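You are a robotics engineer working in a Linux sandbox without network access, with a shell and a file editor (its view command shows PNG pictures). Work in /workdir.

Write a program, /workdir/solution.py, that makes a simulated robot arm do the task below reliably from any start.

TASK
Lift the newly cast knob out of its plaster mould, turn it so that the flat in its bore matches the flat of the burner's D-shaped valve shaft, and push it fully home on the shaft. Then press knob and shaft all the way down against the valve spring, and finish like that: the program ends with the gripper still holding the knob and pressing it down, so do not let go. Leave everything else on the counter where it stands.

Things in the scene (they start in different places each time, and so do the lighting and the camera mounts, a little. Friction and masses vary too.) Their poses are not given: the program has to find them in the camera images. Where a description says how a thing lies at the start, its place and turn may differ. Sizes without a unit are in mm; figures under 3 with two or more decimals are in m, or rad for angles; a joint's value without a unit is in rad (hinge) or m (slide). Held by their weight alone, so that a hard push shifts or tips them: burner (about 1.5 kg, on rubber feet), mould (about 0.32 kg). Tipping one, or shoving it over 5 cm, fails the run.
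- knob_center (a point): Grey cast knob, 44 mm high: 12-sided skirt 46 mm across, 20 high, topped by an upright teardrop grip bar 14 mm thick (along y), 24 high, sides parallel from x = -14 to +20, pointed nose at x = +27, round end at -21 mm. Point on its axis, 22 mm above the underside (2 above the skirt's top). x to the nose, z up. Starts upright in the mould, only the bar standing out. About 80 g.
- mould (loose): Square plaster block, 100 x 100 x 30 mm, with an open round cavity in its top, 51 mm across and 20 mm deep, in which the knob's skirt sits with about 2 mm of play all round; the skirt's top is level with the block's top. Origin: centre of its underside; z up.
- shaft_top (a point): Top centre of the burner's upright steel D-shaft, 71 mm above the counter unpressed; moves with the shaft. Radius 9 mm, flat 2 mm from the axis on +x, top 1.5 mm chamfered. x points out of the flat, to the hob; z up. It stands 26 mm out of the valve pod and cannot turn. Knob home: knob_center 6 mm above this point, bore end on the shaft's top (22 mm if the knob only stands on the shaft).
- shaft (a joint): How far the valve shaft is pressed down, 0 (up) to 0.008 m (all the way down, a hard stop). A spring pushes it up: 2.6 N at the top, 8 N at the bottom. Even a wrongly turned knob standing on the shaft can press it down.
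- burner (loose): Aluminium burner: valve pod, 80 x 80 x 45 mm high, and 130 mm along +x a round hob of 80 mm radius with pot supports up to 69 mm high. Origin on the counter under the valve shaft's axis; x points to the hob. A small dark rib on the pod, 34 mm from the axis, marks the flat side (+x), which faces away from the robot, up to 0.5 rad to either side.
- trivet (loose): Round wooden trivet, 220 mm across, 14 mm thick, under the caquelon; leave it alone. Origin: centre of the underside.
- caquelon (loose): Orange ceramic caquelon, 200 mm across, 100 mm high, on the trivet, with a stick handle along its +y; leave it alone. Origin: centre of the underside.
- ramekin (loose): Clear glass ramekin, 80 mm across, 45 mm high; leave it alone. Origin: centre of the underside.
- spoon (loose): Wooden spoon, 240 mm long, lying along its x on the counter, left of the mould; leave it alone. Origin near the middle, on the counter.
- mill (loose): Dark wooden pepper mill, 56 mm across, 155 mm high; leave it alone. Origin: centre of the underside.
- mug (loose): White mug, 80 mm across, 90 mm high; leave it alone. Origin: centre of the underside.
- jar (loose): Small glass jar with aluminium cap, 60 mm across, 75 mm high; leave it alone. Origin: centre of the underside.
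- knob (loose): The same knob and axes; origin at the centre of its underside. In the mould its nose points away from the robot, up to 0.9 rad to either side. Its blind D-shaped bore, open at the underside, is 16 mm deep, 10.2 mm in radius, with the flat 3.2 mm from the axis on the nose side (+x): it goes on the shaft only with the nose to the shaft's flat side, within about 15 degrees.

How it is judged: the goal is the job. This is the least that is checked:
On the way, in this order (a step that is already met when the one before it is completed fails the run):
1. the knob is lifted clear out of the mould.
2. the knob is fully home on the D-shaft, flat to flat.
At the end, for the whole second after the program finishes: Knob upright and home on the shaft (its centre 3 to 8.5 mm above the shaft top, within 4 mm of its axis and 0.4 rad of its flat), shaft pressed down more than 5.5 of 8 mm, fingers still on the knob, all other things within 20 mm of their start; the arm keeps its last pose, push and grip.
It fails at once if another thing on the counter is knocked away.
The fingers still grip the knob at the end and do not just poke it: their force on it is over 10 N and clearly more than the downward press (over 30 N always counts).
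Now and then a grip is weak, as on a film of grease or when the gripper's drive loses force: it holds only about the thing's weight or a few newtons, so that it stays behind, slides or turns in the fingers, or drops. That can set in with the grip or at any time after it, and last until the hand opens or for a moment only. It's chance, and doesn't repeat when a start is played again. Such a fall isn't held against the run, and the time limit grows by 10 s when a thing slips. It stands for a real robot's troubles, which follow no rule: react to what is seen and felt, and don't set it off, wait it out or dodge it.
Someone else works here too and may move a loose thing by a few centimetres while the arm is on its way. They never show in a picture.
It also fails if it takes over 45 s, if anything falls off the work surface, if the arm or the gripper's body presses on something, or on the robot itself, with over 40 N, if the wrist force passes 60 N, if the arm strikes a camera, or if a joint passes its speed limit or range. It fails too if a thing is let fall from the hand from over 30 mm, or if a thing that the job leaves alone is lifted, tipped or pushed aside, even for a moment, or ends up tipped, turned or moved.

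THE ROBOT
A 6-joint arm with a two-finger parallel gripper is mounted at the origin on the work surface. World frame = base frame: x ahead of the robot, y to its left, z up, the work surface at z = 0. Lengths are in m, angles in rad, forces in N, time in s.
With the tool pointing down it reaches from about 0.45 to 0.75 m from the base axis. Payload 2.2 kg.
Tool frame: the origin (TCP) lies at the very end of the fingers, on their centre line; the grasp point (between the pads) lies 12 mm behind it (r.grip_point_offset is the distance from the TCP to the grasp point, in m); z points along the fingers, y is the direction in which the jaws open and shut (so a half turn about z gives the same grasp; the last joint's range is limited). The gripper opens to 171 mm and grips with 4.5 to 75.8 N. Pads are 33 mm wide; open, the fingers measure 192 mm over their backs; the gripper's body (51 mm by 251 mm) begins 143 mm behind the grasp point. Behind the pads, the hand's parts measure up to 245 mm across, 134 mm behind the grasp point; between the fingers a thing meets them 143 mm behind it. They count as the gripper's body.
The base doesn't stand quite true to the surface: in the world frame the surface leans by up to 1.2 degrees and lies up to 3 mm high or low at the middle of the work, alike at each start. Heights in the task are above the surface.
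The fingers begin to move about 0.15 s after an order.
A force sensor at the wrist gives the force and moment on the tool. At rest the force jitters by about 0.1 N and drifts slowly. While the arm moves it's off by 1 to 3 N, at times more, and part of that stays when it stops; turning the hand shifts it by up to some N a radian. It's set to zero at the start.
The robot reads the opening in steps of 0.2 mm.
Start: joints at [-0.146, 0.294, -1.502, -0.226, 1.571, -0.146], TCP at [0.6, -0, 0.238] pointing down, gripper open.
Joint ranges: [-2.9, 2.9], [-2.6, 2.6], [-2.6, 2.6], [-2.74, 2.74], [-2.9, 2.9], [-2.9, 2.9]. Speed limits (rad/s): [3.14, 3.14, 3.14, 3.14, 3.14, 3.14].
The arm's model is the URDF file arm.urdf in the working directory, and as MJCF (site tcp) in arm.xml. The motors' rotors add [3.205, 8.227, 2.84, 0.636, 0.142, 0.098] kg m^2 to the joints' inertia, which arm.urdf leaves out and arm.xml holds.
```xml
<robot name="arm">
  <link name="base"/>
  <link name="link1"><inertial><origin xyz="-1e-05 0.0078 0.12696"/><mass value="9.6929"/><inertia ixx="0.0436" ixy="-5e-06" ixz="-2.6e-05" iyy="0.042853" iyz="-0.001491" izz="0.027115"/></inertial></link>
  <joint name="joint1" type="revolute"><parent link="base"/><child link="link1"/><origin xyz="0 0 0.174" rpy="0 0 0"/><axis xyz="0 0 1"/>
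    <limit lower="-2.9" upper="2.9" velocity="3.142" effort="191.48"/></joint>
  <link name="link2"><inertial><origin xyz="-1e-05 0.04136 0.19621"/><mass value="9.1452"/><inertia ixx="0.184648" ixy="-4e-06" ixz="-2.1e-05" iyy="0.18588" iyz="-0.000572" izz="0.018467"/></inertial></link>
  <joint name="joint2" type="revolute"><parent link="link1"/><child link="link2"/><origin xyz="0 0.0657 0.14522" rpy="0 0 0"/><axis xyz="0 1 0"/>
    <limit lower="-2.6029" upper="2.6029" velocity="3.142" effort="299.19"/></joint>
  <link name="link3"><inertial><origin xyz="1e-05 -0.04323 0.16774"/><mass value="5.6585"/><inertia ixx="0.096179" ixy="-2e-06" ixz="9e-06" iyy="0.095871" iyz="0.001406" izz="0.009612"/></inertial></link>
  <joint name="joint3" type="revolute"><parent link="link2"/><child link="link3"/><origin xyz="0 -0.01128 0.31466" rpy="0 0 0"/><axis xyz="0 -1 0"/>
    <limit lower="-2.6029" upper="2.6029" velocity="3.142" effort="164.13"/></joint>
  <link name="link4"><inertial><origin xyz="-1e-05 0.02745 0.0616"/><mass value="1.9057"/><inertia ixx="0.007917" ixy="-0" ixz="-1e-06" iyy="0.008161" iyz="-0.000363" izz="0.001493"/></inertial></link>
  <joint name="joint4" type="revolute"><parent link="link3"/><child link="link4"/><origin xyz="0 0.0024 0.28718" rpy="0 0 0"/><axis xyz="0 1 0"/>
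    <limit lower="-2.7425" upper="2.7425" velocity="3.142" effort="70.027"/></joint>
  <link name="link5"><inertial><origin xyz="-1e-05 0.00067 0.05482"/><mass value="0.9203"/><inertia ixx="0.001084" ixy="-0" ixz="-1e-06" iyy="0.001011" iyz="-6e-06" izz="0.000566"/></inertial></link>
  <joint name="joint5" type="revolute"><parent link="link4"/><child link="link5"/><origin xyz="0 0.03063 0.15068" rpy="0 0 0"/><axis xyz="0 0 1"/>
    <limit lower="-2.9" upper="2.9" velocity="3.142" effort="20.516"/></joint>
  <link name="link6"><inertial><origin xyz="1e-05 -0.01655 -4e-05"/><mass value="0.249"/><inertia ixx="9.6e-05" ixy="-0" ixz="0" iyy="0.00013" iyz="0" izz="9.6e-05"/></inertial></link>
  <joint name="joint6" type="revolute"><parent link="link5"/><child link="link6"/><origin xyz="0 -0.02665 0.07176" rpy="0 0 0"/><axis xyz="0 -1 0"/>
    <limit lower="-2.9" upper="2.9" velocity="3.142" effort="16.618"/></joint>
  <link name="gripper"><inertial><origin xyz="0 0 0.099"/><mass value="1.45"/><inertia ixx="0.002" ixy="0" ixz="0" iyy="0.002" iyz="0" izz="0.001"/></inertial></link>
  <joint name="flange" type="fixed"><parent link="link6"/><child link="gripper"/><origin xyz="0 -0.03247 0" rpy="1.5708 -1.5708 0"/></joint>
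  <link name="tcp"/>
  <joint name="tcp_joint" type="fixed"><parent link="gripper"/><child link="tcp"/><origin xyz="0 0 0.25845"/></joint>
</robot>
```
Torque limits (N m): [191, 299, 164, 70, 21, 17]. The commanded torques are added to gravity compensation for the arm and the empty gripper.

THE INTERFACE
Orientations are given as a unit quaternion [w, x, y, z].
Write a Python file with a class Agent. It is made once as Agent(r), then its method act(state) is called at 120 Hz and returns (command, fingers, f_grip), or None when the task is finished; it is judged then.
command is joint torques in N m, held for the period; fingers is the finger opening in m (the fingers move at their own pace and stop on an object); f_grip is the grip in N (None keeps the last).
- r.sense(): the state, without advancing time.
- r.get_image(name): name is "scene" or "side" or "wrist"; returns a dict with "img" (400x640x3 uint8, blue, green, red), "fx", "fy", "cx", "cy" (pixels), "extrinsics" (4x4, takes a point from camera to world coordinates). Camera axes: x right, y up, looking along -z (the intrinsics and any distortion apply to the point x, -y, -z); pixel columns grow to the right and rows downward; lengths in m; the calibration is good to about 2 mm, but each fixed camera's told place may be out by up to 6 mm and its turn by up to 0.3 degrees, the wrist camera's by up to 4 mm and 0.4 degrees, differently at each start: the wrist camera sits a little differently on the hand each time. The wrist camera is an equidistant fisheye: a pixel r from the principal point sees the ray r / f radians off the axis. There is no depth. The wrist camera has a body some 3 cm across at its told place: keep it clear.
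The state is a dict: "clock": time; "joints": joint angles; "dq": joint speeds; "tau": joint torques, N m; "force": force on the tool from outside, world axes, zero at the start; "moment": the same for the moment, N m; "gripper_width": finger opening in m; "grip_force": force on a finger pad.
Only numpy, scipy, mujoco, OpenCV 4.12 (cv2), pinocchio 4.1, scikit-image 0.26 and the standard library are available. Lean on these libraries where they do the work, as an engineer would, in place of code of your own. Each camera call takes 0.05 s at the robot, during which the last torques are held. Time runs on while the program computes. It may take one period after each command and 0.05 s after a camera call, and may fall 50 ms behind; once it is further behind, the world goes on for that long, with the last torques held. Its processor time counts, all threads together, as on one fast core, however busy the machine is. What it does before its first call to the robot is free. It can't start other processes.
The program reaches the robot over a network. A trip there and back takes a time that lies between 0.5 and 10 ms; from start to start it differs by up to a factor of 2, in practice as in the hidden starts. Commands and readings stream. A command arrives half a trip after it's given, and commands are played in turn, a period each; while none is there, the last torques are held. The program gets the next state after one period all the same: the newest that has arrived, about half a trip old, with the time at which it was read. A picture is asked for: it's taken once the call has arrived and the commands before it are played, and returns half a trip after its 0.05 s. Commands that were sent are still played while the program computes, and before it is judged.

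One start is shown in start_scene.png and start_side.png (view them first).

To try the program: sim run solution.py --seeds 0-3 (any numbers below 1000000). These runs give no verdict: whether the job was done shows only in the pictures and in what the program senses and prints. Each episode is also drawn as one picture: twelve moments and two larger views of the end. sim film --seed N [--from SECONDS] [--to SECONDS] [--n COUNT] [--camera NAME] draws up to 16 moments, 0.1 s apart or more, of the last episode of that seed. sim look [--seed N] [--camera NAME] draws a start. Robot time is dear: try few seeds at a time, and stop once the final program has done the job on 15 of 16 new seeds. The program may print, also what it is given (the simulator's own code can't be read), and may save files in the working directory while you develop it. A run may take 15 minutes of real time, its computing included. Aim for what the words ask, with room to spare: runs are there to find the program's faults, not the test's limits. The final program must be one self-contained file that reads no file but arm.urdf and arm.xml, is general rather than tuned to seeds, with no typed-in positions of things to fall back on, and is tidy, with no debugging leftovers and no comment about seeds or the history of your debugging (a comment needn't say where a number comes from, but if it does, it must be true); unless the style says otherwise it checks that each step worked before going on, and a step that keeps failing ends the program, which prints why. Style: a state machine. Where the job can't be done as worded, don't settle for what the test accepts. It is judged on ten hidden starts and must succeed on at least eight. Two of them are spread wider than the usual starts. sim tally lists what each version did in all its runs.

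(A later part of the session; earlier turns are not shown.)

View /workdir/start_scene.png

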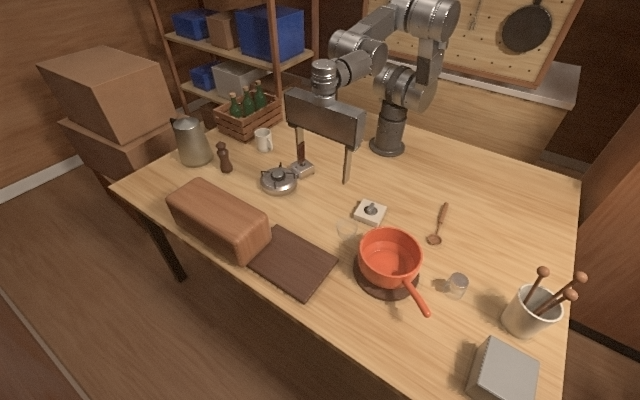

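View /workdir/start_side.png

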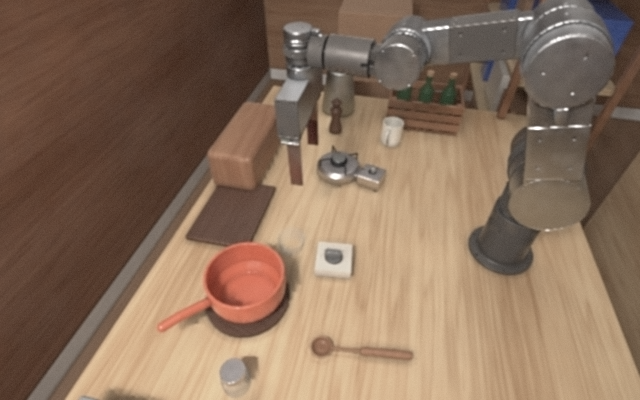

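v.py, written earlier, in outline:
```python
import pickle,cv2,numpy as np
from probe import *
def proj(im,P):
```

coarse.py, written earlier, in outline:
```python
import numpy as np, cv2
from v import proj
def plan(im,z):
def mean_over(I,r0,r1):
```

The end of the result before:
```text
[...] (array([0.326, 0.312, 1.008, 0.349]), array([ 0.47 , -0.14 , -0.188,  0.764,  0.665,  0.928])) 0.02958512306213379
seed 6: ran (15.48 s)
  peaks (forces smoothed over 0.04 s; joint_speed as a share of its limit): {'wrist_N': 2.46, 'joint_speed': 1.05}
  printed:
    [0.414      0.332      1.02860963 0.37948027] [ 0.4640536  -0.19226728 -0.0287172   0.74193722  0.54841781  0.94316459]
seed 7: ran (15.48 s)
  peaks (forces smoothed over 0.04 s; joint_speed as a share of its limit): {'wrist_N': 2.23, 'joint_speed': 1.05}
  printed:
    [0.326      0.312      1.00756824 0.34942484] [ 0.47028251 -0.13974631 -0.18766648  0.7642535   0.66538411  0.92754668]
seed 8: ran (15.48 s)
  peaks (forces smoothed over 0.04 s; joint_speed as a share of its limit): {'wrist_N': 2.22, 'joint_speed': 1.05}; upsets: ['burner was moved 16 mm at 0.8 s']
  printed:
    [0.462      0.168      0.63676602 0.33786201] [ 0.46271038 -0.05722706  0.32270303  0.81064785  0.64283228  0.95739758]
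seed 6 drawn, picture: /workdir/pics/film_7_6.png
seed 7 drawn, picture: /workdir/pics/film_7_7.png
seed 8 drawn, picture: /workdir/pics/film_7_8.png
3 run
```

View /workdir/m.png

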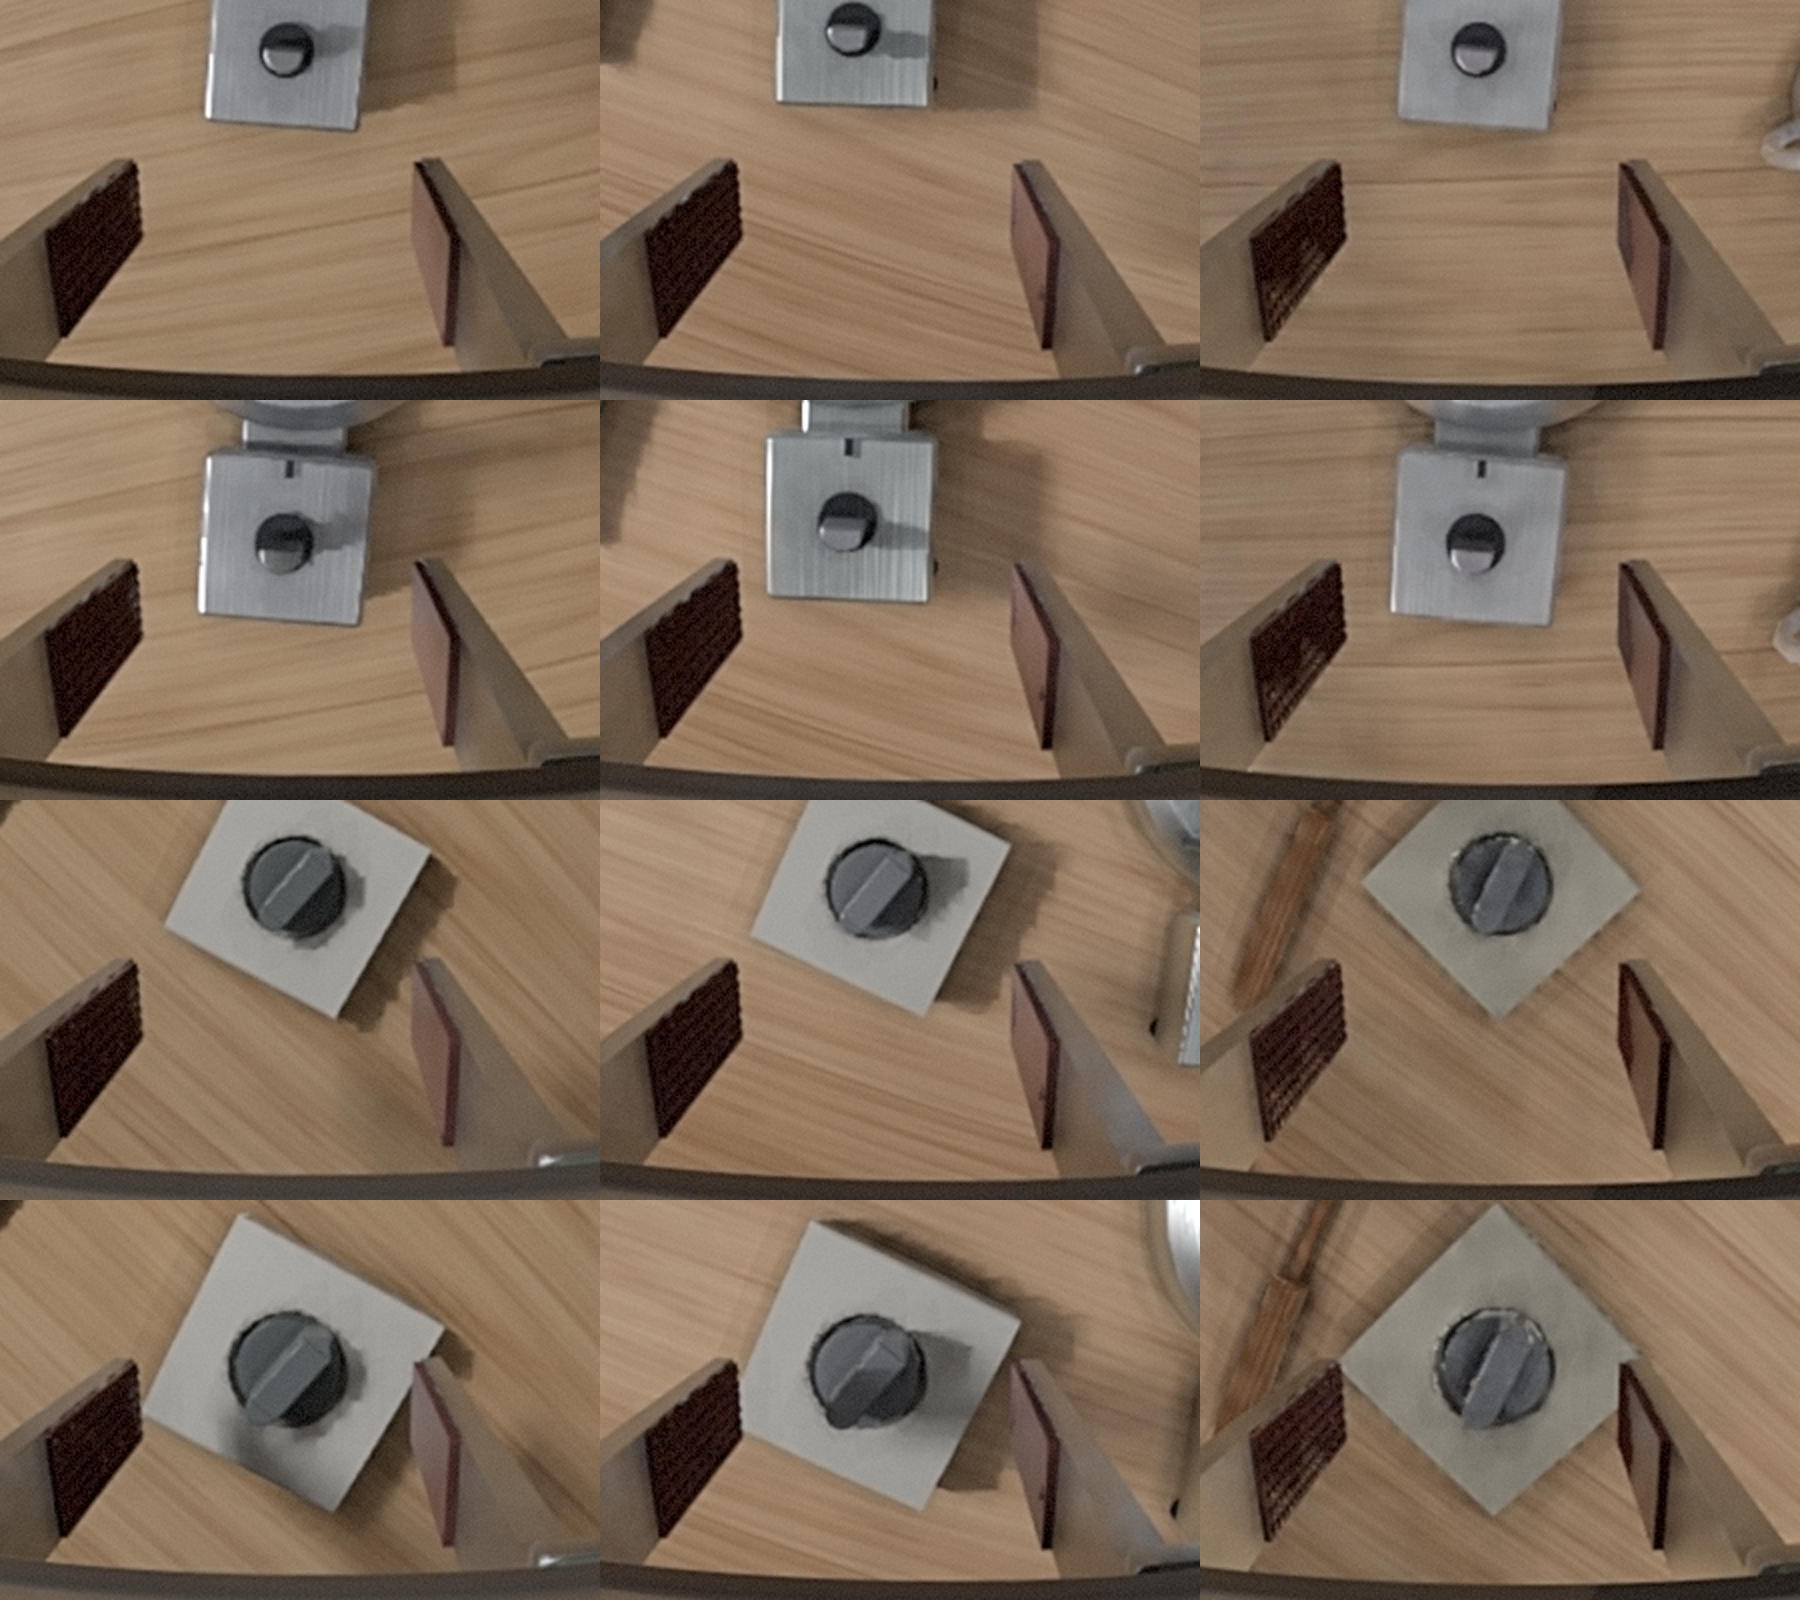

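```bash
cd /workdir; python3 - <<'E'
import pickle,cv2,numpy as np
from v import *
from coarse import find
R=[]
for i in (3,5):
    P,L=pickle.load(open(f'data/p{i}.pk','rb')); m,b,_=find(P[:2])
    row=[]
    for k in (2,4):
        X,Y=np.meshgrid(np.arange(.22,-.06,-.0004),np.arange(.1,-.1,-.0004),indexing='ij'); c,s=np.cos(b[2]),np.sin(b[2])
        row.append(cv2.remap(P[k]['img'],proj(P[k],np.stack([b[0]+c*X-s*Y,b[1]+s*X+c*Y,X*0+.045],-1)),None,cv2.INTER_CUBIC))
    for k in (6,7):
        row.append(cv2.resize(P[k]['img'][(125 if k==6 else 150):,235:][:140,:100+0] if 0 else P[k]['img'][(115 if k==6 else 145):,250:][:140,:100],None,fx=5,fy=5,interpolation=cv2.INTER_CUBIC))
    R.append(np.hstack([r[:700,:500] for r in row]))
cv2.imwrite('m.png',np.vstack(R))
E
```

View /workdir/m.png

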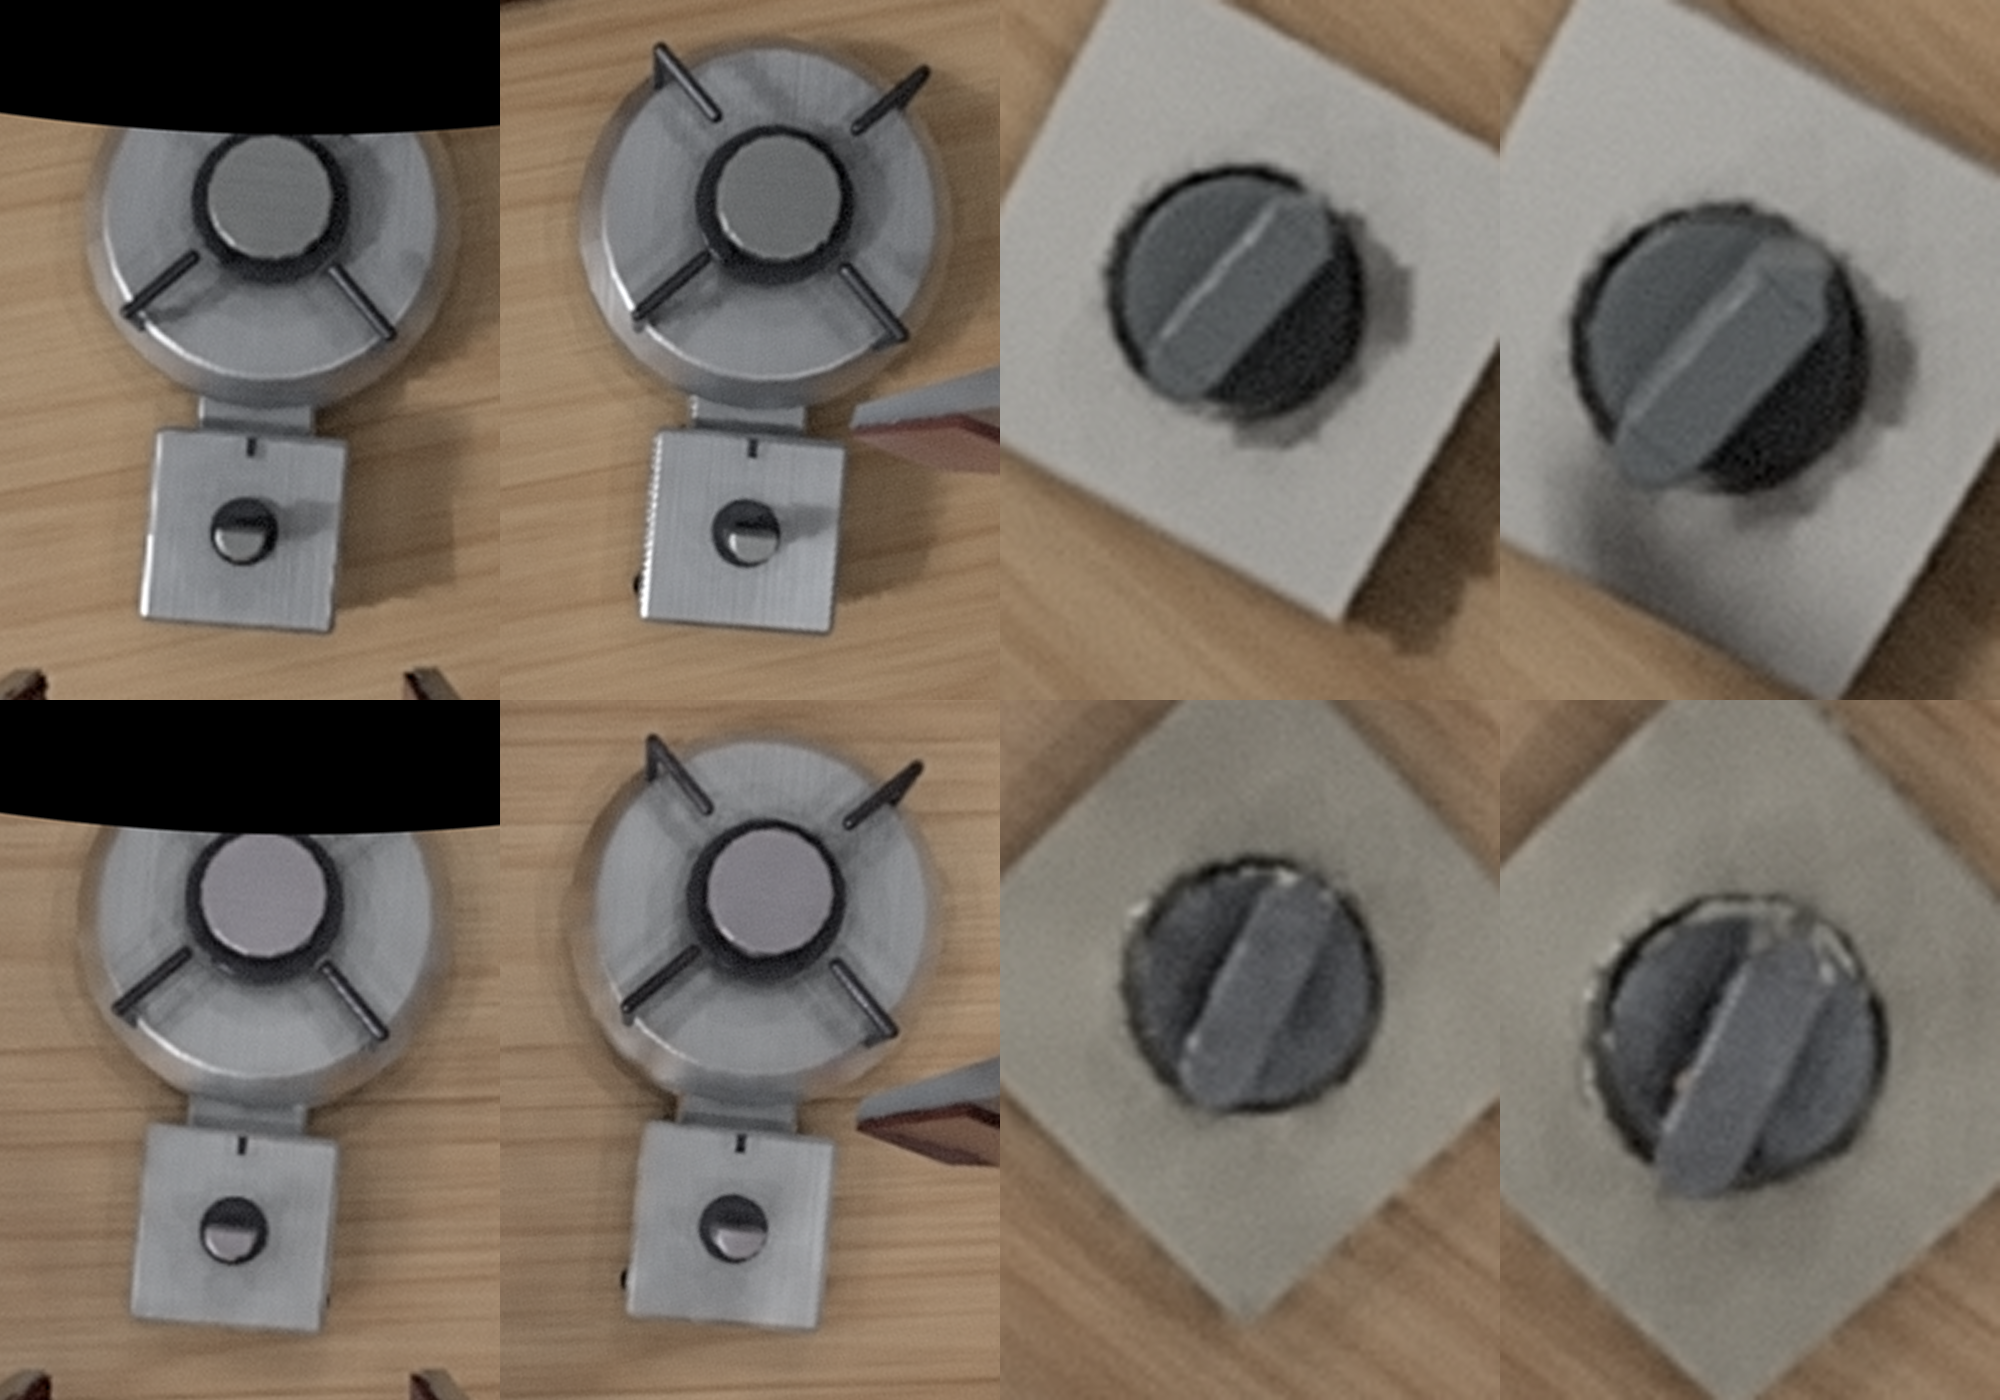

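```bash
cd /workdir; cat > cal.py <<'E'
import pickle,cv2,numpy as np,pinocchio as pin
from scipy.optimize import least_squares
from scipy.ndimage import map_coordinates
from coarse import find
np.set_printoptions(precision=2,suppress=True,linewidth=170)
def proj(im,P,E,k0=1):
    c=(P-E[:3,3])@E[:3,:3]; x,y,z=c[...,0],-c[...,1],-c[...,2]
    r=np.hypot(x,y)+1e-12; k=np.arctan2(r,z)/r*k0
    return np.stack([im['cx']+im['fx']*k*x,im['cy']+im['fy']*k*y],-1)
def se3(v):
    T=np.eye(4);T[:3,:3]=pin.exp3(np.array([v[3],v[4],0]))@pin.exp3(np.array([0,0,v[5]]));T[:3,3]=v[:3];return T
def circ(cx,r,z,pol,a0=-np.pi,a1=np.pi,n=32):
    a=np.linspace(a0,a1,n,endpoint=False);N=np.c_[np.cos(a),np.sin(a),0*a]
    return np.c_[N*r+[cx,0,z],N,np.full(n,pol),np.zeros(n)]
def side(h,z,k):
    c,s=np.cos(k*np.pi/2),np.sin(k*np.pi/2);u=np.linspace(-.8,.8,12)*h
    return np.c_[c*h-s*u,s*h+c*u,0*u+z,0*u+c,0*u+s,0*u,0*u-1,0*u+1]
def burner(g): return [circ(0,g[0],g[1],1,-2,2),circ(.13,g[2],g[3],-1),circ(.13,g[4],g[5],1)]+[side(g[6],.045,k) for k in (1,2,3)]
def mould(g): return [circ(0,g[7],.03,1)]+[side(g[8],.03,k) for k in range(4)]
G0=np.array([.0135,.045,.025,.055,.031,.040,.039,.0255,.05,1])
eps=[]
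for i in (3,4,5):
    P,L=pickle.load(open(f'data/p{i}.pk','rb')); m,b,_=find(P[:2]); eps.append((P,m,b))
    for p in P:
        I=cv2.GaussianBlur(p['img'].astype('f4'),(0,0),.7); p['ch']=[I.mean(-1),np.log(I[...,0]+8)-np.log(I[...,2]+8)]
def geo(p,M,T,E,k):
    X=M[:,:3]@T[:3,:3].T+T[:3,3]; t=np.cross([0,0,1],M[:,3:6])@T[:3,:3].T
    u=proj(p,X,E,k); d=proj(p,X+1e-4*t,E,k)-u; n=np.c_[-d[:,1],d[:,0]]; return u,n/np.linalg.norm(n,axis=1)[:,None]
def obs(p,M,T,E,k,R):
    u,n=geo(p,M,T,E,k); s=np.arange(-R,R+.1,.25); Q=u[:,None]+s[None,:,None]*n[:,None]
    v=np.where(M[:,7:8]>0,map_coordinates(p['ch'][1],[Q[...,1],Q[...,0]],order=3,mode='nearest')*200,map_coordinates(p['ch'][0],[Q[...,1],Q[...,0]],order=3,mode='nearest'))
    d=np.gradient(v,axis=1)*M[:,6:7]*4; j=d.argmax(1)
    return u+s[j][:,None]*n,n,(d.max(1)>6)&(u[:,1]>4)&(j>0)&(j<len(s)-1)
x=[G0]
for P,m,b in eps:
    # brute init
    def init(f,p,c,z,yaws):
        M=np.vstack(f(G0)); best=(-1e9,)
        gx=[np.gradient(ch*w) for ch,w in zip(p['ch'],(1,200))]
        for ya in yaws:
          for dx in np.arange(-.022,.023,.002):
            for dy in np.arange(-.022,.023,.002):
                v=np.array([c[0]+dx,c[1]+dy,0,0,0,ya]);u,n=geo(p,M,se3(v),p['extrinsics'],1);a=np.clip(u.round().astype(int),0,[639,399]).T
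                s=sum((M[:,7]==k)*(gx[k][1][a[1],a[0]]*n[:,0]+gx[k][0][a[1],a[0]]*n[:,1]) for k in (0,1))*M[:,6]
                s=np.clip(s,-8,8).sum()
                if s>best[0]: best=(s,v)
        return best[1]
    x+= [init(burner,P[3],b,0,b[2]+np.arange(-.16,.17,.03)),init(mould,P[6],m,0,np.arange(0,1.57,.05)),np.zeros(6)]
x=np.concatenate(x)
def items(x):
    for e,(P,m,b) in enumerate(eps):
        v=x[10+18*e:28+18*e]
        for k in range(2,10):
            p=P[k]; C=np.linalg.inv(p['T'])@p['extrinsics']; D=se3(v[12:]); C2=C.copy(); C2[:3,3]+=D[:3,3]; C2[:3,:3]=D[:3,:3]@C[:3,:3]
            yield p,np.vstack((burner if k<6 else mould)(x)),se3(v[:6] if k<6 else v[6:12]),p['T']@C2,x[9]
for R in (7,5,3,2,2):
    O=[obs(*it,R) for it in items(x)]
    def res(x):
        r=[(((geo(*it)[0]-o[0])*o[1]).sum(1))[o[2]] for it,o in zip(items(x),O)]
        v=x[10:].reshape(3,3,6)
        return np.concatenate(r+[v[:,2].ravel()/np.tile([.003]*3+[.005]*3,3)*.5,v[:,:2,3:5].ravel()/.02*.5])
    s=least_squares(res,x,loss='cauchy',f_scale=.5,x_scale='jac',max_nfev=8); x=s.x
    print(R,np.median(abs(s.fun)),x[:10]*1e3)
print(x[10:].reshape(-1,6)*1e3)
E
time python3 cal.py
```

```text
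7 0.35594493619798995 [  13.32   45.53   23.78   56.58   31.32   47.46   39.04   26.14   50.9  1000.02]
5 0.2789743827440834 [ 13.49  47.53  23.74  58.48  31.3   49.34  39.36  26.19  50.92 999.63]
3 0.2516714084713173 [  13.51   51.02   23.71   62.01   31.26   52.78   40.     26.17   50.88 1002.99]
2 0.2508017306664708 [  13.52   51.22   23.68   61.99   31.24   52.67   40.02   26.19   50.86 1002.54]
2 0.24902384429185526 [  13.53   51.4    23.68   62.19   31.25   52.86   40.04   26.18   50.85 1003.43]
[[ 480.19 -139.28   -8.92    5.15  -34.44 -274.52]
 [ 326.41  310.52    1.76    3.82   -8.12  258.3 ]
 [  -1.98    0.86    0.07   -0.47    7.13    3.68]
 [ 475.94  -32.34   -7.32   28.69  -29.22  290.62]
 [ 458.    174.64   -0.07    8.36  -15.56 1469.17]
 [  -0.22    1.04    0.07    1.83    2.96   -4.48]
 [ 473.56 -184.95   -5.68    5.78  -25.64 -124.23]
 [ 416.18  330.87    3.35    9.99   -4.73 1435.73]
 [  -0.92   -2.      0.01   -3.52    3.17    0.92]]

real	0m21.556s
user	0m30.602s
sys	0m0.092s
```

```bash
cd /workdir; python3 - <<'E'
s=open('cal.py').read()
s=s.replace("circ(0,g[0],g[1],1,-2,2)","circ(0,g[0],.046,1,-2,2)").replace("side(g[6],.045,k)","side(g[6],g[1],k)")
s=s.replace("v[:,:2,3:5].ravel()/.02*.5]","v[:,:2,3:5].ravel()/.02*.5,(v[:,:2,3:5]-v[0,1,3:5]).ravel()/.0003,[(x[9]-1)/.001]]")
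open('cal.py','w').write(s+'''
o=[]
for it,ob in zip(items(x),O):
    r=((geo(*it)[0]-ob[0])*ob[1]).sum(1); M=it[1]
    if len(M)==132: print([np.round(np.median(r[a:b]),2) for a,b in ((0,32),(32,64),(64,96),(96,108),(108,120),(120,132))])
''')
E
python3 cal.py
```

```text
7 0.39934506117721086 [ 13.12  41.02  23.96  56.74  31.53  48.33  39.53  26.09  50.75 999.27]
5 0.2712881256875612 [ 13.47  39.97  23.85  60.11  31.4   51.58  40.1   26.17  50.96 999.33]
3 0.25838647620717003 [  13.5    39.75   23.76   58.49   31.33   49.61   40.08   26.22   50.95 1001.28]
2 0.25316366243455607 [  13.49   39.69   23.77   58.53   31.32   49.67   40.09   26.23   50.94 1000.1 ]
2 0.25170233573513995 [  13.49   39.64   23.77   58.57   31.32   49.66   40.1    26.24   50.95 1000.1 ]
[[ 479.37 -139.13   -2.68   10.24  -17.62 -273.99]
 [ 326.62  310.65    2.48   10.25  -17.61  258.17]
 [  -1.76    0.78    0.08   -0.75    5.99    3.34]
 [ 475.36  -33.15   -1.26   10.26  -17.62  291.2 ]
 [ 458.04  174.68    0.5    10.24  -17.61 1470.43]
 [  -0.01    0.48    0.04    0.3     2.08   -6.3 ]
 [ 473.15 -184.78   -0.2    10.24  -17.6  -124.28]
 [ 416.51  330.88    4.03   10.25  -17.6  1435.93]
 [  -1.29   -2.03   -0.     -3.76    3.99    1.22]]
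[np.float64(-0.01), np.float64(-0.0), np.float64(-0.12), np.float64(-0.25), np.float64(0.51), np.float64(0.25)]
[np.float64(0.12), np.float64(-0.01), np.float64(0.01), np.float64(-0.25), np.float64(0.0), np.float64(0.88)]
[np.float64(-0.01), np.float64(-0.0), np.float64(-0.01), np.float64(-0.37), np.float64(0.51), np.float64(0.0)]
[np.float64(-0.0), np.float64(0.25), np.float64(-0.24), np.float64(-0.51), np.float64(0.63), np.float64(-1.25)]
[np.float64(0.24), np.float64(-0.24), np.float64(0.0), np.float64(-0.49), np.float64(0.76), np.float64(-0.25)]
[np.float64(0.13), np.float64(-0.0), np.float64(-0.0), np.float64(-0.12), np.float64(0.01), np.float64(1.0)]
[np.float64(0.25), np.float64(0.02), np.float64(0.01), np.float64(-0.24), np.float64(0.26), np.float64(0.51)]
[np.float64(0.02), np.float64(0.23), np.float64(-0.01), np.float64(-0.99), np.float64(0.63), np.float64(1.74)]
[np.float64(-0.0), np.float64(-0.0), np.float64(-0.0), np.float64(-0.01), np.float64(-0.0), np.float64(-0.24)]
[np.float64(-0.25), np.float64(-0.01), np.float64(-0.01), np.float64(0.24), np.float64(-0.26), np.float64(0.01)]
[np.float64(-0.25), np.float64(-0.0), np.float64(0.12), np.float64(-0.25), np.float64(0.37), np.float64(-0.12)]
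[np.float64(0.0), np.float64(0.0), np.float64(-0.13), np.float64(-0.52), np.float64(-0.25), np.float64(-0.74)]
```

```bash
cd /workdir; cat > solution.py <<'E'
"""Take the cast knob out of its mould, fit it on the burner's D-shaft and press it down."""
from collections import namedtuple

import cv2
import numpy as np
import pinocchio as pin
from scipy.ndimage import map_coordinates
from scipy.optimize import least_squares

cv2.setNumThreads(1)

DT = 1 / 120
UP = np.array([0.0, 0.0, 1.0])

# Sizes of the things, m.
MOULD_TOP = 0.030
CAVITY_FLOOR = 0.010
SKIRT_RADIUS = 0.023
SKIRT_TOP = 0.020
KNOB_TOP = 0.044
BAR_WIDTH = 0.014
BORE_DEPTH = 0.016
SHAFT_TOP = 0.071
SHAFT_TRAVEL = 0.008
HOB_X = 0.130

# How they are handled, m and N.
TIP_GAP = 0.0015        # fingertips above the skirt
CARRY_HEIGHT = 0.086    # knob's underside above the counter
LOOK_OPENING = 0.100
GRASP_OPENING = 0.044
GRIP = 60.0
PRESS = 14.0


# ---------------------------------------------------------------- geometry

def pose(xyz=(0, 0, 0), yaw=0.0):
    return pin.SE3(pin.rpy.rpyToMatrix(0.0, 0.0, float(yaw)), np.array(xyz, float))


def turned(rotation_vector):
    return pin.SE3(pin.exp3(np.array(rotation_vector, float)), np.zeros(3))


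def heading(T):
    return np.arctan2(T.rotation[1, 0], T.rotation[0, 0])


def bearing(point):
    return np.arctan2(point[1], point[0])


def apply(T, points):
    return points @ T.rotation.T + T.translation


def gap(A, B):
    """Horizontal distance between two poses."""
    return np.linalg.norm((A.translation - B.translation)[:2])


def hand_pose(x, z):
    """The hand pointing down, in the frame of an upright thing."""
    return pose((x, 0, z)) * turned((np.pi, 0, 0))


# ---------------------------------------------------------------- outlines

BRIGHT, GREY = 0, 1     # picture channels: brightness, and greyness as against the wood
Outline = namedtuple("Outline", "points tangents sign channel weight")


def edge(points, tangents, sign, channel, weight):
    """Edge points, counter-clockwise from above; sign is +1 if the channel rises outward."""
    ones = np.ones(len(points), int)
    return Outline(points, tangents, sign * ones, channel * ones, weight * ones)


def arc(x, z, radius, sign, channel=BRIGHT, weight=1.0, span=(-np.pi, np.pi), count=24):
    a = span[0] + (np.arange(count) + 0.5) / count * (span[1] - span[0])
    out = np.c_[np.cos(a), np.sin(a), 0 * a]
    return edge(radius * out + (x, 0, z), np.cross(UP, out), sign, channel, weight)


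def line(start, end, z, sign, channel=BRIGHT, weight=1.0, count=8):
    step = np.r_[np.subtract(end, start), 0]
    points = np.r_[start, z] + np.outer((np.arange(count) + 0.5) / count, step)
    return edge(points, np.tile(step / np.linalg.norm(step), (count, 1)), sign, channel, weight)


def square_sides(half, z, sides, weight):
    corners = half * np.array([(1, -1), (1, 1), (-1, 1), (-1, -1), (1, -1)])
    return [line(corners[k], corners[k + 1], z, -1, GREY, weight) for k in sides]


def join(*outlines):
    return Outline(*map(np.concatenate, zip(*outlines)))


RIM = arc(0, MOULD_TOP, 0.0262, +1, count=32)
MOULD = join(RIM, *square_sides(0.0509, MOULD_TOP, range(4), 0.7))
COLLAR = arc(0, 0.046, 0.0135, +1, span=(-2, 2))
HOB_RING = join(arc(HOB_X, 0.0585, 0.0238, -1), arc(HOB_X, 0.0496, 0.0313, +1))
POD = join(*square_sides(0.040, 0.040, (1, 2, 3), 0.4))
BURNER = join(COLLAR, HOB_RING, POD)


# ---------------------------------------------------------------- vision

class Picture:
    """A camera image with its projection; wrist pictures also know what the hand hides."""

    def __init__(self, shot, hand=None, opening=0.0):
        self.camera = pin.SE3(np.array(shot["extrinsics"]))
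        self.focal = np.array([shot["fx"], shot["fy"]])
        self.centre = np.array([shot["cx"], shot["cy"]])
        self.hand, self.opening = hand, opening
        smooth = cv2.GaussianBlur(shot["img"].astype(np.float32), (0, 0), 0.8)
        blue, green, red = cv2.split(smooth + 12)
        self.channels = np.stack([cv2.log(blue + green + red), 2 * cv2.log(blue / red)])

    def project(self, points):
        local = (points - self.camera.translation) @ self.camera.rotation * (1, -1, -1)
        xy, depth = local[..., :2], local[..., 2:]
        if self.hand is None:
            return self.centre + self.focal * xy / depth
        r = np.hypot(xy[..., :1], xy[..., 1:]) + 1e-12
        return self.centre + self.focal * xy * (np.arctan2(r, depth) / r)

    def top_view(self, xs, ys, z):
        """Both channels resampled on a level grid."""
        grid = np.stack(np.broadcast_arrays(xs[:, None], ys[None, :], z), -1)
        pixels = self.project(grid).astype(np.float32)
        return [cv2.remap(c, pixels, None, cv2.INTER_LINEAR, borderMode=cv2.BORDER_REPLICATE)
                for c in self.channels]

    def sees(self, points):
        """Which points are in the frame and not behind a finger or the gripper's body."""
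        pixels = self.project(points)
        seen = np.all((pixels > 4) & (pixels < np.array(self.channels.shape[:0:-1]) - 5), -1)
        to_hand = self.hand.inverse()
        eye = apply(to_hand, self.camera.translation)
        rays = apply(to_hand, points) - eye
        inner, outer = self.opening / 2 - 0.003, self.opening / 2 + 0.014
        for box in ([(-0.020, inner, -0.16), (0.020, outer, 0.0)],
                    [(-0.020, -outer, -0.16), (0.020, -inner, 0.0)],
                    [(-0.030, -0.13, -0.23), (0.030, 0.13, -0.145)]):
            t = (np.array(box)[:, None] - eye) / rays
            seen &= t.min(0).max(-1) > np.minimum(t.max(0).min(-1), 1)
        return seen

    def edges(self, outline, T):
        """Pixels and outward normals of an outline at pose T."""
        pixels = self.project(apply(T, outline.points))
        along = self.project(apply(T, outline.points + 1e-4 * outline.tangents)) - pixels
        normals = along[:, ::-1] * (-1, 1)
        return pixels, normals / np.linalg.norm(normals, axis=1, keepdims=True)

    def slopes(self, outline, pixels, normals):
        """Rise per pixel across the outline in its expected sense, at (..., point, 2) pixels."""
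        def read(p):
            p = p.astype(np.float32).reshape(-1, *p.shape[-2:])
            bright, grey = (cv2.remap(c, p, None, cv2.INTER_LINEAR, borderMode=cv2.BORDER_REPLICATE)
                            for c in self.channels)
            return np.where(outline.channel == GREY, grey, bright)
        rise = (read(pixels + normals) - read(pixels - normals)) / 2
        return np.where(outline.sign == 0, np.abs(rise), outline.sign * rise)

    def support(self, outline, T, shifts):
        """How well the edges bear out the outline (-1 to 1) at T moved by each of the shifts."""
        points = apply(T, outline.points)
        pixels = self.project(points + shifts[:, None])
        slopes = self.slopes(outline, pixels, self.edges(outline, T)[1])
        weights = outline.weight * self.sees(points)
        return np.tanh(slopes / 0.08) @ weights / max(weights.sum(), 1e-9)


def search(picture, outline, poses, reach=0.0, step=0.002):
    """The best supported of the poses, each tried on a level grid of shifts."""
    ticks = step * np.arange(-round(reach / step), round(reach / step) + 1)
    shifts = np.stack(np.meshgrid(ticks, ticks, 0.0), -1).reshape(-1, 3)
    scores = np.array([picture.support(outline, T, shifts) for T in poses])
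    i, j = np.unravel_index(scores.argmax(), scores.shape)
    return pose(shifts[j]) * poses[i]


def refine(picture, outline, start, leeway):
    """Fit the outline to the nearest edges; leeway is the expected error of start in its own
    frame (3 shifts, 3 turns). Returns the pose and which points lie on an edge."""
    def moved(x):
        return start * pose(x[:3] * leeway[:3]) * turned(x[3:] * leeway[3:])

    x = np.zeros(6)
    for reach in (4, 2.5, 2):
        pixels, normals = picture.edges(outline, moved(x))
        offsets = np.arange(-reach, reach + 0.01, 0.25)
        slopes = picture.slopes(outline, pixels + offsets[:, None, None] * normals, normals)
        best = slopes.argmax(0)
        seen = picture.sees(apply(moved(x), outline.points))
        found = seen & (slopes.max(0) > 0.025) & (best > 0) & (best < len(offsets) - 1)
        targets = pixels + offsets[best, None] * normals

        def misses(x):
            return np.sum((picture.project(apply(moved(x), outline.points)) - targets) * normals, 1)

        x = least_squares(lambda x: np.r_[(misses(x) * outline.weight)[found], 0.5 * x], x,
                          loss="soft_l1", f_scale=0.5, max_nfev=4).x
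    on_edge = found & (np.abs(misses(x)) * outline.weight < 1.0)
    return moved(x), on_edge.sum() / max(seen.sum(), 12)


def survey(pictures):
    """Likely poses of the mould and of the burner, best first, from the fixed cameras."""
    cell = 0.004
    xs, ys = np.arange(0.1, 0.95, cell), np.arange(-0.7, 0.7, cell)
    radius = np.hypot(xs[:, None], ys[None, :])
    workspace = (radius > 0.3) & (radius < 0.85)

    def ring_mean(image, inner, outer):
        ticks = cell * np.arange(-int(outer / cell), int(outer / cell) + 1)
        r = np.hypot(ticks[:, None], ticks[None, :])
        kernel = ((r >= inner) & (r <= outer)).astype(np.float32)
        return cv2.filter2D(image, -1, kernel / kernel.sum())

    def peaks(score):
        score = score * workspace
        for _ in range(3):
            i, j = np.unravel_index(score.argmax(), score.shape)
            yield np.array([xs[i], ys[j], 0.0])
            score = score * (np.hypot(xs[:, None] - xs[i], ys[None, :] - ys[j]) > 0.08)

    grey, dark_spot, dark_ring = 1.0, 0.0, 0.0
    for picture in pictures:
        bright, tint = picture.top_view(xs, ys, 0.035)
        grey = np.minimum(grey, np.clip((tint - np.median(tint[radius < 0.7])) / 0.35, 0, 1))
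        dark_spot += np.clip(ring_mean(bright, 0.034, 0.046) - ring_mean(bright, 0, 0.02), 0, 0.6)
        dark_ring += np.clip(ring_mean(bright, 0.045, 0.065) - ring_mean(bright, 0, 0.035), 0, 0.3)
    block = np.clip(ring_mean(grey, 0, 0.046) - ring_mean(grey, 0.075, 0.09), 0, 1)
    moulds = [pose(p, bearing(p)) for p in peaks(block * dark_spot)]

    disc = np.clip(ring_mean(grey, 0.05, 0.07) - ring_mean(grey, 0.09, 0.105), 0, 1)
    pod = ring_mean(grey, 0, 0.05)
    burners = []
    for hob in peaks(disc * ring_mean(grey, 0, 0.07) * (0.6 + dark_ring)):
        options = [pose(hob, bearing(hob) + a) * pose((-HOB_X, 0, 0)) for a in np.arange(-0.9, 0.9, 0.03)]
        cells = (np.array([T.translation[:2] for T in options]) - (xs[0], ys[0])) / cell
        burners.append(options[map_coordinates(pod, cells.T, order=1).argmax()])
    return moulds, burners


UPRIGHT_LEEWAY = np.array([0.01, 0.01, 0.006, 1e-4, 1e-4, 0.1])


def find_mould(picture, guess):
    centre = search(picture, RIM, [guess], reach=0.06)
    turns = [centre * pose(yaw=a) for a in np.arange(0, np.pi / 2, 0.04)]
    return refine(picture, MOULD, search(picture, MOULD, turns, reach=0.002), UPRIGHT_LEEWAY)


def find_burner(picture, guess):
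    start = search(picture, HOB_RING, [guess], reach=0.06)
    about_hob = [start * pose((HOB_X, 0, 0), a) * pose((-HOB_X, 0, 0)) for a in np.arange(-0.5, 0.5, 0.015)]
    return refine(picture, BURNER, search(picture, BURNER, about_hob, reach=0.002), UPRIGHT_LEEWAY)


def bar_heading(picture, centre, expected):
    """Direction of the straight edges on the knob at centre, within a quarter turn of expected."""
    ticks = np.arange(-0.0135, 0.0136, 0.00075)
    patch = np.stack(np.meshgrid(ticks, ticks, KNOB_TOP - 0.008), -1).reshape(-1, 3)
    yaws = expected + np.arange(-np.pi / 2, np.pi / 2, 0.025)
    pixels = picture.project(np.array([apply(pose(centre, yaw), patch) for yaw in yaws]))
    bright = cv2.remap(picture.channels[BRIGHT], pixels.astype(np.float32), None, cv2.INTER_LINEAR)
    profiles = bright.reshape(len(yaws), len(ticks), len(ticks)).mean(2)
    return yaws[np.sum(np.diff(profiles) ** 2, 1).argmax()]


# ---------------------------------------------------------------- arm

class Arm:
    """Computed-torque tracking of a hand pose. Its motions are generators, one step a period."""

    ROTORS = np.array([3.205, 8.227, 2.84, 0.636, 0.142, 0.098])
    FRICTION = np.array([1.6, 3.8, 2.1, 0.8, 0.13, 0.15])
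    BANDWIDTH = 22.0

    def __init__(self):
        self.model = pin.buildModelFromUrdf("arm.urdf")
        self.model.armature[:] = self.ROTORS
        self.model.gravity.setZero()
        self.data = self.model.createData()
        self.tcp = self.model.getFrameId("tcp")
        self.state = self.goal = self.q_goal = self.q_before = None
        self.dq_goal, self.integral = np.zeros(6), np.zeros(6)
        self.smooth_force, self.zero_force = np.zeros(3), np.zeros(3)
        self.coasting = False

    def forward(self, q):
        pin.framesForwardKinematics(self.model, self.data, q)
        return self.data.oMf[self.tcp].copy()

    def inverse(self, T, q, rounds=2):
        for _ in range(rounds):
            now = self.forward(q)
            error = np.r_[T.translation - now.translation, pin.log3(T.rotation @ now.rotation.T)]
            J = pin.computeFrameJacobian(self.model, self.data, q, self.tcp, pin.LOCAL_WORLD_ALIGNED)
            q = q + np.clip(np.linalg.solve(J, error), -0.3, 0.3)
        return q

    def reaches(self, T):
        q = self.inverse(T, self.q_goal, rounds=15)
        return (np.all(np.abs(q) < self.model.upperPositionLimit - 0.04)
                and np.linalg.norm(self.forward(q).translation - T.translation) < 1e-3)

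    @property
    def hand(self):
        return self.forward(self.state["joints"])

    @property
    def force(self):
        return self.smooth_force - self.zero_force

    def sense(self, state):
        if self.state is None:
            self.q_goal = self.q_before = np.array(state["joints"])
            self.goal = self.forward(self.q_goal)
        self.state = state
        self.smooth_force += 0.3 * (state["force"] - self.smooth_force)

    def torques(self):
        q, dq, w = self.state["joints"], self.state["dq"], self.BANDWIDTH
        error = self.q_before - q
        speed = (self.q_goal - self.q_before) / DT
        acceleration = np.clip((speed - self.dq_goal) / DT, -12, 12)
        self.q_before, self.dq_goal = self.q_goal, speed
        if self.coasting:
            return np.zeros(6)
        self.integral = np.clip(self.integral + error * DT, -0.004, 0.004)
        acceleration += w * w * error + 1.6 * w * (speed - dq) + 0.15 * w ** 3 * self.integral
        return pin.rnea(self.model, self.data, q, speed, acceleration) + self.FRICTION * np.tanh(speed / 0.02)

    def aim(self, T):
        self.goal, self.q_goal = T, self.inverse(T, self.q_goal)

    def wait(self, seconds):
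        for _ in range(round(seconds / DT)):
            yield

    def tare(self):
        readings = []
        for _ in self.wait(0.15):
            readings.append(self.state["force"])
            yield
        self.zero_force = np.mean(readings[6:], 0)

    def move(self, T, speed=0.3):
        """Move smoothly to T, swinging round the base."""
        def cylindrical(p):
            return np.array([np.hypot(p[0], p[1]), bearing(p), p[2]])

        start = self.goal
        a, b = cylindrical(start.translation), cylindrical(T.translation)
        turn = pin.log3(T.rotation @ start.rotation.T)
        distance = np.linalg.norm(T.translation - start.translation)
        joint_travel = np.abs(self.inverse(T, self.q_goal, rounds=15) - self.q_goal).max()
        steps = round((0.3 + max(distance / speed, joint_travel / 1.2)) / DT)
        for u in np.arange(1, steps + 1) / steps:
            s = u ** 3 * (10 - 15 * u + 6 * u * u)
            r, angle, z = a + s * (b - a)
            self.aim(pin.SE3(pin.exp3(s * turn) @ start.rotation,
                             np.array([r * np.cos(angle), r * np.sin(angle), z])))
            yield

    def comply(self, push, give=0.0012):
        """One period of moving down toward a pushing force, giving way to side forces."""
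        side = self.force[:2] - np.clip(self.force[:2], -1.2, 1.2)
        velocity = np.r_[give * side, 0.0015 * (self.force[2] - push)]
        self.aim(pose(np.clip(velocity, -0.025, 0.025) * DT) * self.goal)

    def push_down(self, push, floor, until):
        """Go down until the force holds above `until` (True) or the hand reaches the floor height."""
        held = 0.0
        for _ in self.wait(5.0):
            self.comply(push)
            yield
            held = held + DT if self.force[2] > until else 0.0
            if held > 0.05:
                return True
            if self.goal.translation[2] < floor:
                break
        return False


# ---------------------------------------------------------------- task

class Agent:
    def __init__(self, robot):
        self.robot = robot
        self.arm = Arm()
        self.opening = LOOK_OPENING
        self.machine = self.run()

    def act(self, state):
        self.arm.sense(state)
        try:
            next(self.machine)
        except StopIteration:
            return None
        return self.arm.torques(), self.opening, GRIP

    def look(self):
        yield from self.arm.wait(0.12)
        self.arm.coasting = True
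        yield
        self.arm.coasting = False
        return Picture(self.robot.get_image("wrist"), self.arm.hand, self.arm.state["gripper_width"])

    def run(self):
        arm=self.arm
        self.arm.coasting = True
        yield
        self.arm.coasting = False
        moulds,burners=survey([Picture(self.robot.get_image(n)) for n in ("side","scene")])
        yield
        m=moulds[0]
        yield from arm.move(m*hand_pose(-.015,.11))
        p=yield from self.look()
        m,q=find_mould(p,m); yaw=bar_heading(p,m.translation+UP*CAVITY_FLOOR,bearing(m.translation)); print('mould',m.translation,q,yaw)
        k=pose(m.translation+UP*CAVITY_FLOOR,yaw)
        self.opening=.07
        yield from arm.move(k*hand_pose(0,.062))
        p=yield from self.look()
        m,q=find_mould(p,m); yaw=bar_heading(p,m.translation+UP*CAVITY_FLOOR,bearing(m.translation)); print('mould',m.translation,q,yaw)
        k=pose(m.translation+UP*CAVITY_FLOOR,yaw)
        self.opening=GRASP_OPENING
        yield from arm.move(k*hand_pose(0,.028),.1)
        yield from arm.tare()
        ok=yield from arm.push_down(8,k.translation[2]+.012,3)
        print('touch',ok,(k.inverse()*arm.hand).translation)
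        T=arm.hand; kz=T.translation[2]-SKIRT_TOP
        yield from arm.move(pose((0,0,T.translation[2]+TIP_GAP-arm.goal.translation[2]))*arm.goal)
        p=yield from self.look()
        self.opening=0
        yield from arm.wait(.7)
        print('grip',arm.state['gripper_width'],arm.state['grip_force'],arm.force)
        p=yield from self.look()
        yield from arm.move(pose((0,0,.076))*arm.goal,.12)
        p=yield from self.look()
        b=burners[0]; H=hand_pose(0,SKIRT_TOP+TIP_GAP)
        yield from arm.move(b*pose((-.045,0,CARRY_HEIGHT+.004))*H)
        p=yield from self.look()
        b,q=find_burner(p,b); print('burner',b.translation,heading(b),q)
        yield from arm.move(b*pose((0,0,SHAFT_TOP+.008))*H)
        p=yield from self.look()
        b2,q=find_burner(p,b); print('burner',b2.translation,heading(b2),q)
        yield from arm.tare()
        ok=yield from arm.push_down(PRESS,b.translation[2]+.06,11)
        print(ok,(b.inverse()*arm.hand*H.inverse()).translation,arm.force)
        for _ in range(60): arm.comply(PRESS); yield
        print(ok,(b.inverse()*arm.hand*H.inverse()).translation,arm.force,arm.state['grip_force'])
        p=Picture(self.robot.get_image("wrist"), self.arm.hand, self.arm.state["gripper_width"])
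E
cat > hook.py <<'E'

import pickle as _pk, hashlib as _h
np.set_printoptions(precision=4,suppress=True,linewidth=170)
_A=Agent
class _R:
    def __init__(s,r,a): s.r=r; s.a=a
    def get_image(s,n):
        im=s.r.get_image(n); a=s.a
        a._pics.append(dict(im,name=n,T=a.arm.hand.homogeneous,w=a.arm.state['gripper_width'],t=a.arm.state['clock'])); return im
class Agent(_A):
    def __init__(s,r):
        s._pics=[]; s._log=[]; _A.__init__(s,_R(r,s))
    def act(s,st):
        o=_A.act(s,st)
        s._log.append(np.r_[st['clock'],s.arm.hand.translation,s.arm.goal.translation,s.arm.force,st['gripper_width'],st['grip_force'],st['moment']])
        if o is None:
            n='data/r_%s.pk'%_h.md5(s._pics[0]['extrinsics'].tobytes()).hexdigest()[:5]; print(n)
            _pk.dump((s._pics,np.array(s._log)),open(n,'wb'))
        return o
E
cat > go.sh <<'E'
cat solution.py hook.py > dev.py; sim run dev.py --seeds $1
E
sh go.sh 0-3
```

```text
seed 0: ran (13.96 s)
  peaks (forces smoothed over 0.04 s; joint_speed as a share of its limit): {'wrist_N': 24.6, 'joint_speed': 0.53}
  printed:
    mould [0.3983 0.3349 0.0025] 0.953125 -0.3215981874465731
    mould [0.3977 0.3364 0.0024] 0.9019607843137255 -0.36867973540047516
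    touch True [0.0003 0.0004 0.0202]
    grip 0.013747 59.84302557888441 [ 0.3172 -0.1312 -0.0766]
    burner [ 0.4082 -0.1887 -0.0034] -0.4842397108246833 0.9090909090909091
    burner [ 0.4088 -0.1889 -0.0024] -0.48570017105807484 0.8533333333333334
    True [ 0.0013 -0.0002  0.0462] [-1.754   1.2042 12.7452]
    True [ 0.0012 -0.0002  0.0461] [ 0.233   0.0292 15.0666] 59.84358302783221
    data/r_30320.pk
seed 1: ran (12.5 s)
  peaks (forces smoothed over 0.04 s; joint_speed as a share of its limit): {'wrist_N': 32.64, 'joint_speed': 0.52}
  printed:
    mould [0.4844 0.1509 0.0008] 0.9375 -0.01875410031026592
    mould [0.4856 0.1513 0.0006] 0.8679245283018868 -0.0187206328764416
    touch True [0.0002 0.0001 0.0197]
    grip 0.013747 59.84769608010538 [-0.1027 -0.242   0.4229]
    burner [ 0.4724 -0.1205  0.0006] 0.4503621479836455 0.8170731707317073
    burner [ 0.4729 -0.1197 -0.0031] 0.44748355975054654 0.7402597402597403
    True [ 0.0003 -0.0019  0.0432] [-2.5821 -0.2637 12.283 ]
    True [ 0.0003 -0.0018  0.0432] [-0.6138 -0.7578 14.6024] 59.849091314245015
    data/r_d2e18.pk
seed 2: ran (13.3 s)
  peaks (forces smoothed over 0.04 s; joint_speed as a share of its limit): {'wrist_N': 34.55, 'joint_speed': 0.54}; upsets: ['burner was moved 19 mm at 7.8 s']
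  printed:
    mould [ 0.4521  0.2088 -0.0005] 0.9365079365079365 -0.7130253723663929
    mould [ 0.4512  0.2113 -0.0006] 0.8775510204081632 -0.7078003217926221
    touch True [0.0002 0.0003 0.0216]
    grip 0.013747 59.880001834826544 [-0.1202  0.3418 -0.5329]
    burner [ 0.4485 -0.2554 -0.0074] -0.41134626951008396 0.8695652173913043
    burner [ 0.4485 -0.2544 -0.0028] -0.4159613562481111 0.8194444444444444
    True [0.001  0.0001 0.0476] [-1.5841  1.9772 12.5517]
    True [0.001  0.0001 0.0476] [-0.0408  0.7302 14.7696] 24.062189110263716
    data/r_82773.pk
seed 3: ran (14.52 s)
  peaks (forces smoothed over 0.04 s; joint_speed as a share of its limit): {'wrist_N': 31.9, 'joint_speed': 0.53}; upsets: ['burner was moved 25 mm at 8.6 s']
  printed:
    mould [0.312  0.3189 0.0023] 0.967741935483871 -0.2494283722255891
    mould [0.3127 0.3184 0.0025] 0.8113207547169812 -0.27631012940240307
    touch True [0.0002 0.0002 0.0197]
    grip 0.013747 59.84838347038021 [ 0.1209  0.1309 -0.6285]
    burner [ 0.4216 -0.2462 -0.0005] 0.08581820108532959 0.9166666666666666
    burner [ 0.4212 -0.2452  0.0014] 0.07595042434468381 0.8243243243243243
    True [ 0.0007 -0.0004  0.0426] [-2.1575  2.3594 11.699 ]
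    True [ 0.0006 -0.0003  0.0425] [-0.4762  1.0121 14.7436] 59.84818707976956
    data/r_67870.pk
seed 0 drawn, picture: /workdir/pics/film_11_0.png
seed 1 drawn, picture: /workdir/pics/film_11_1.png
seed 2 drawn, picture: /workdir/pics/film_11_2.png
seed 3 drawn, picture: /workdir/pics/film_11_3.png
4 run
```

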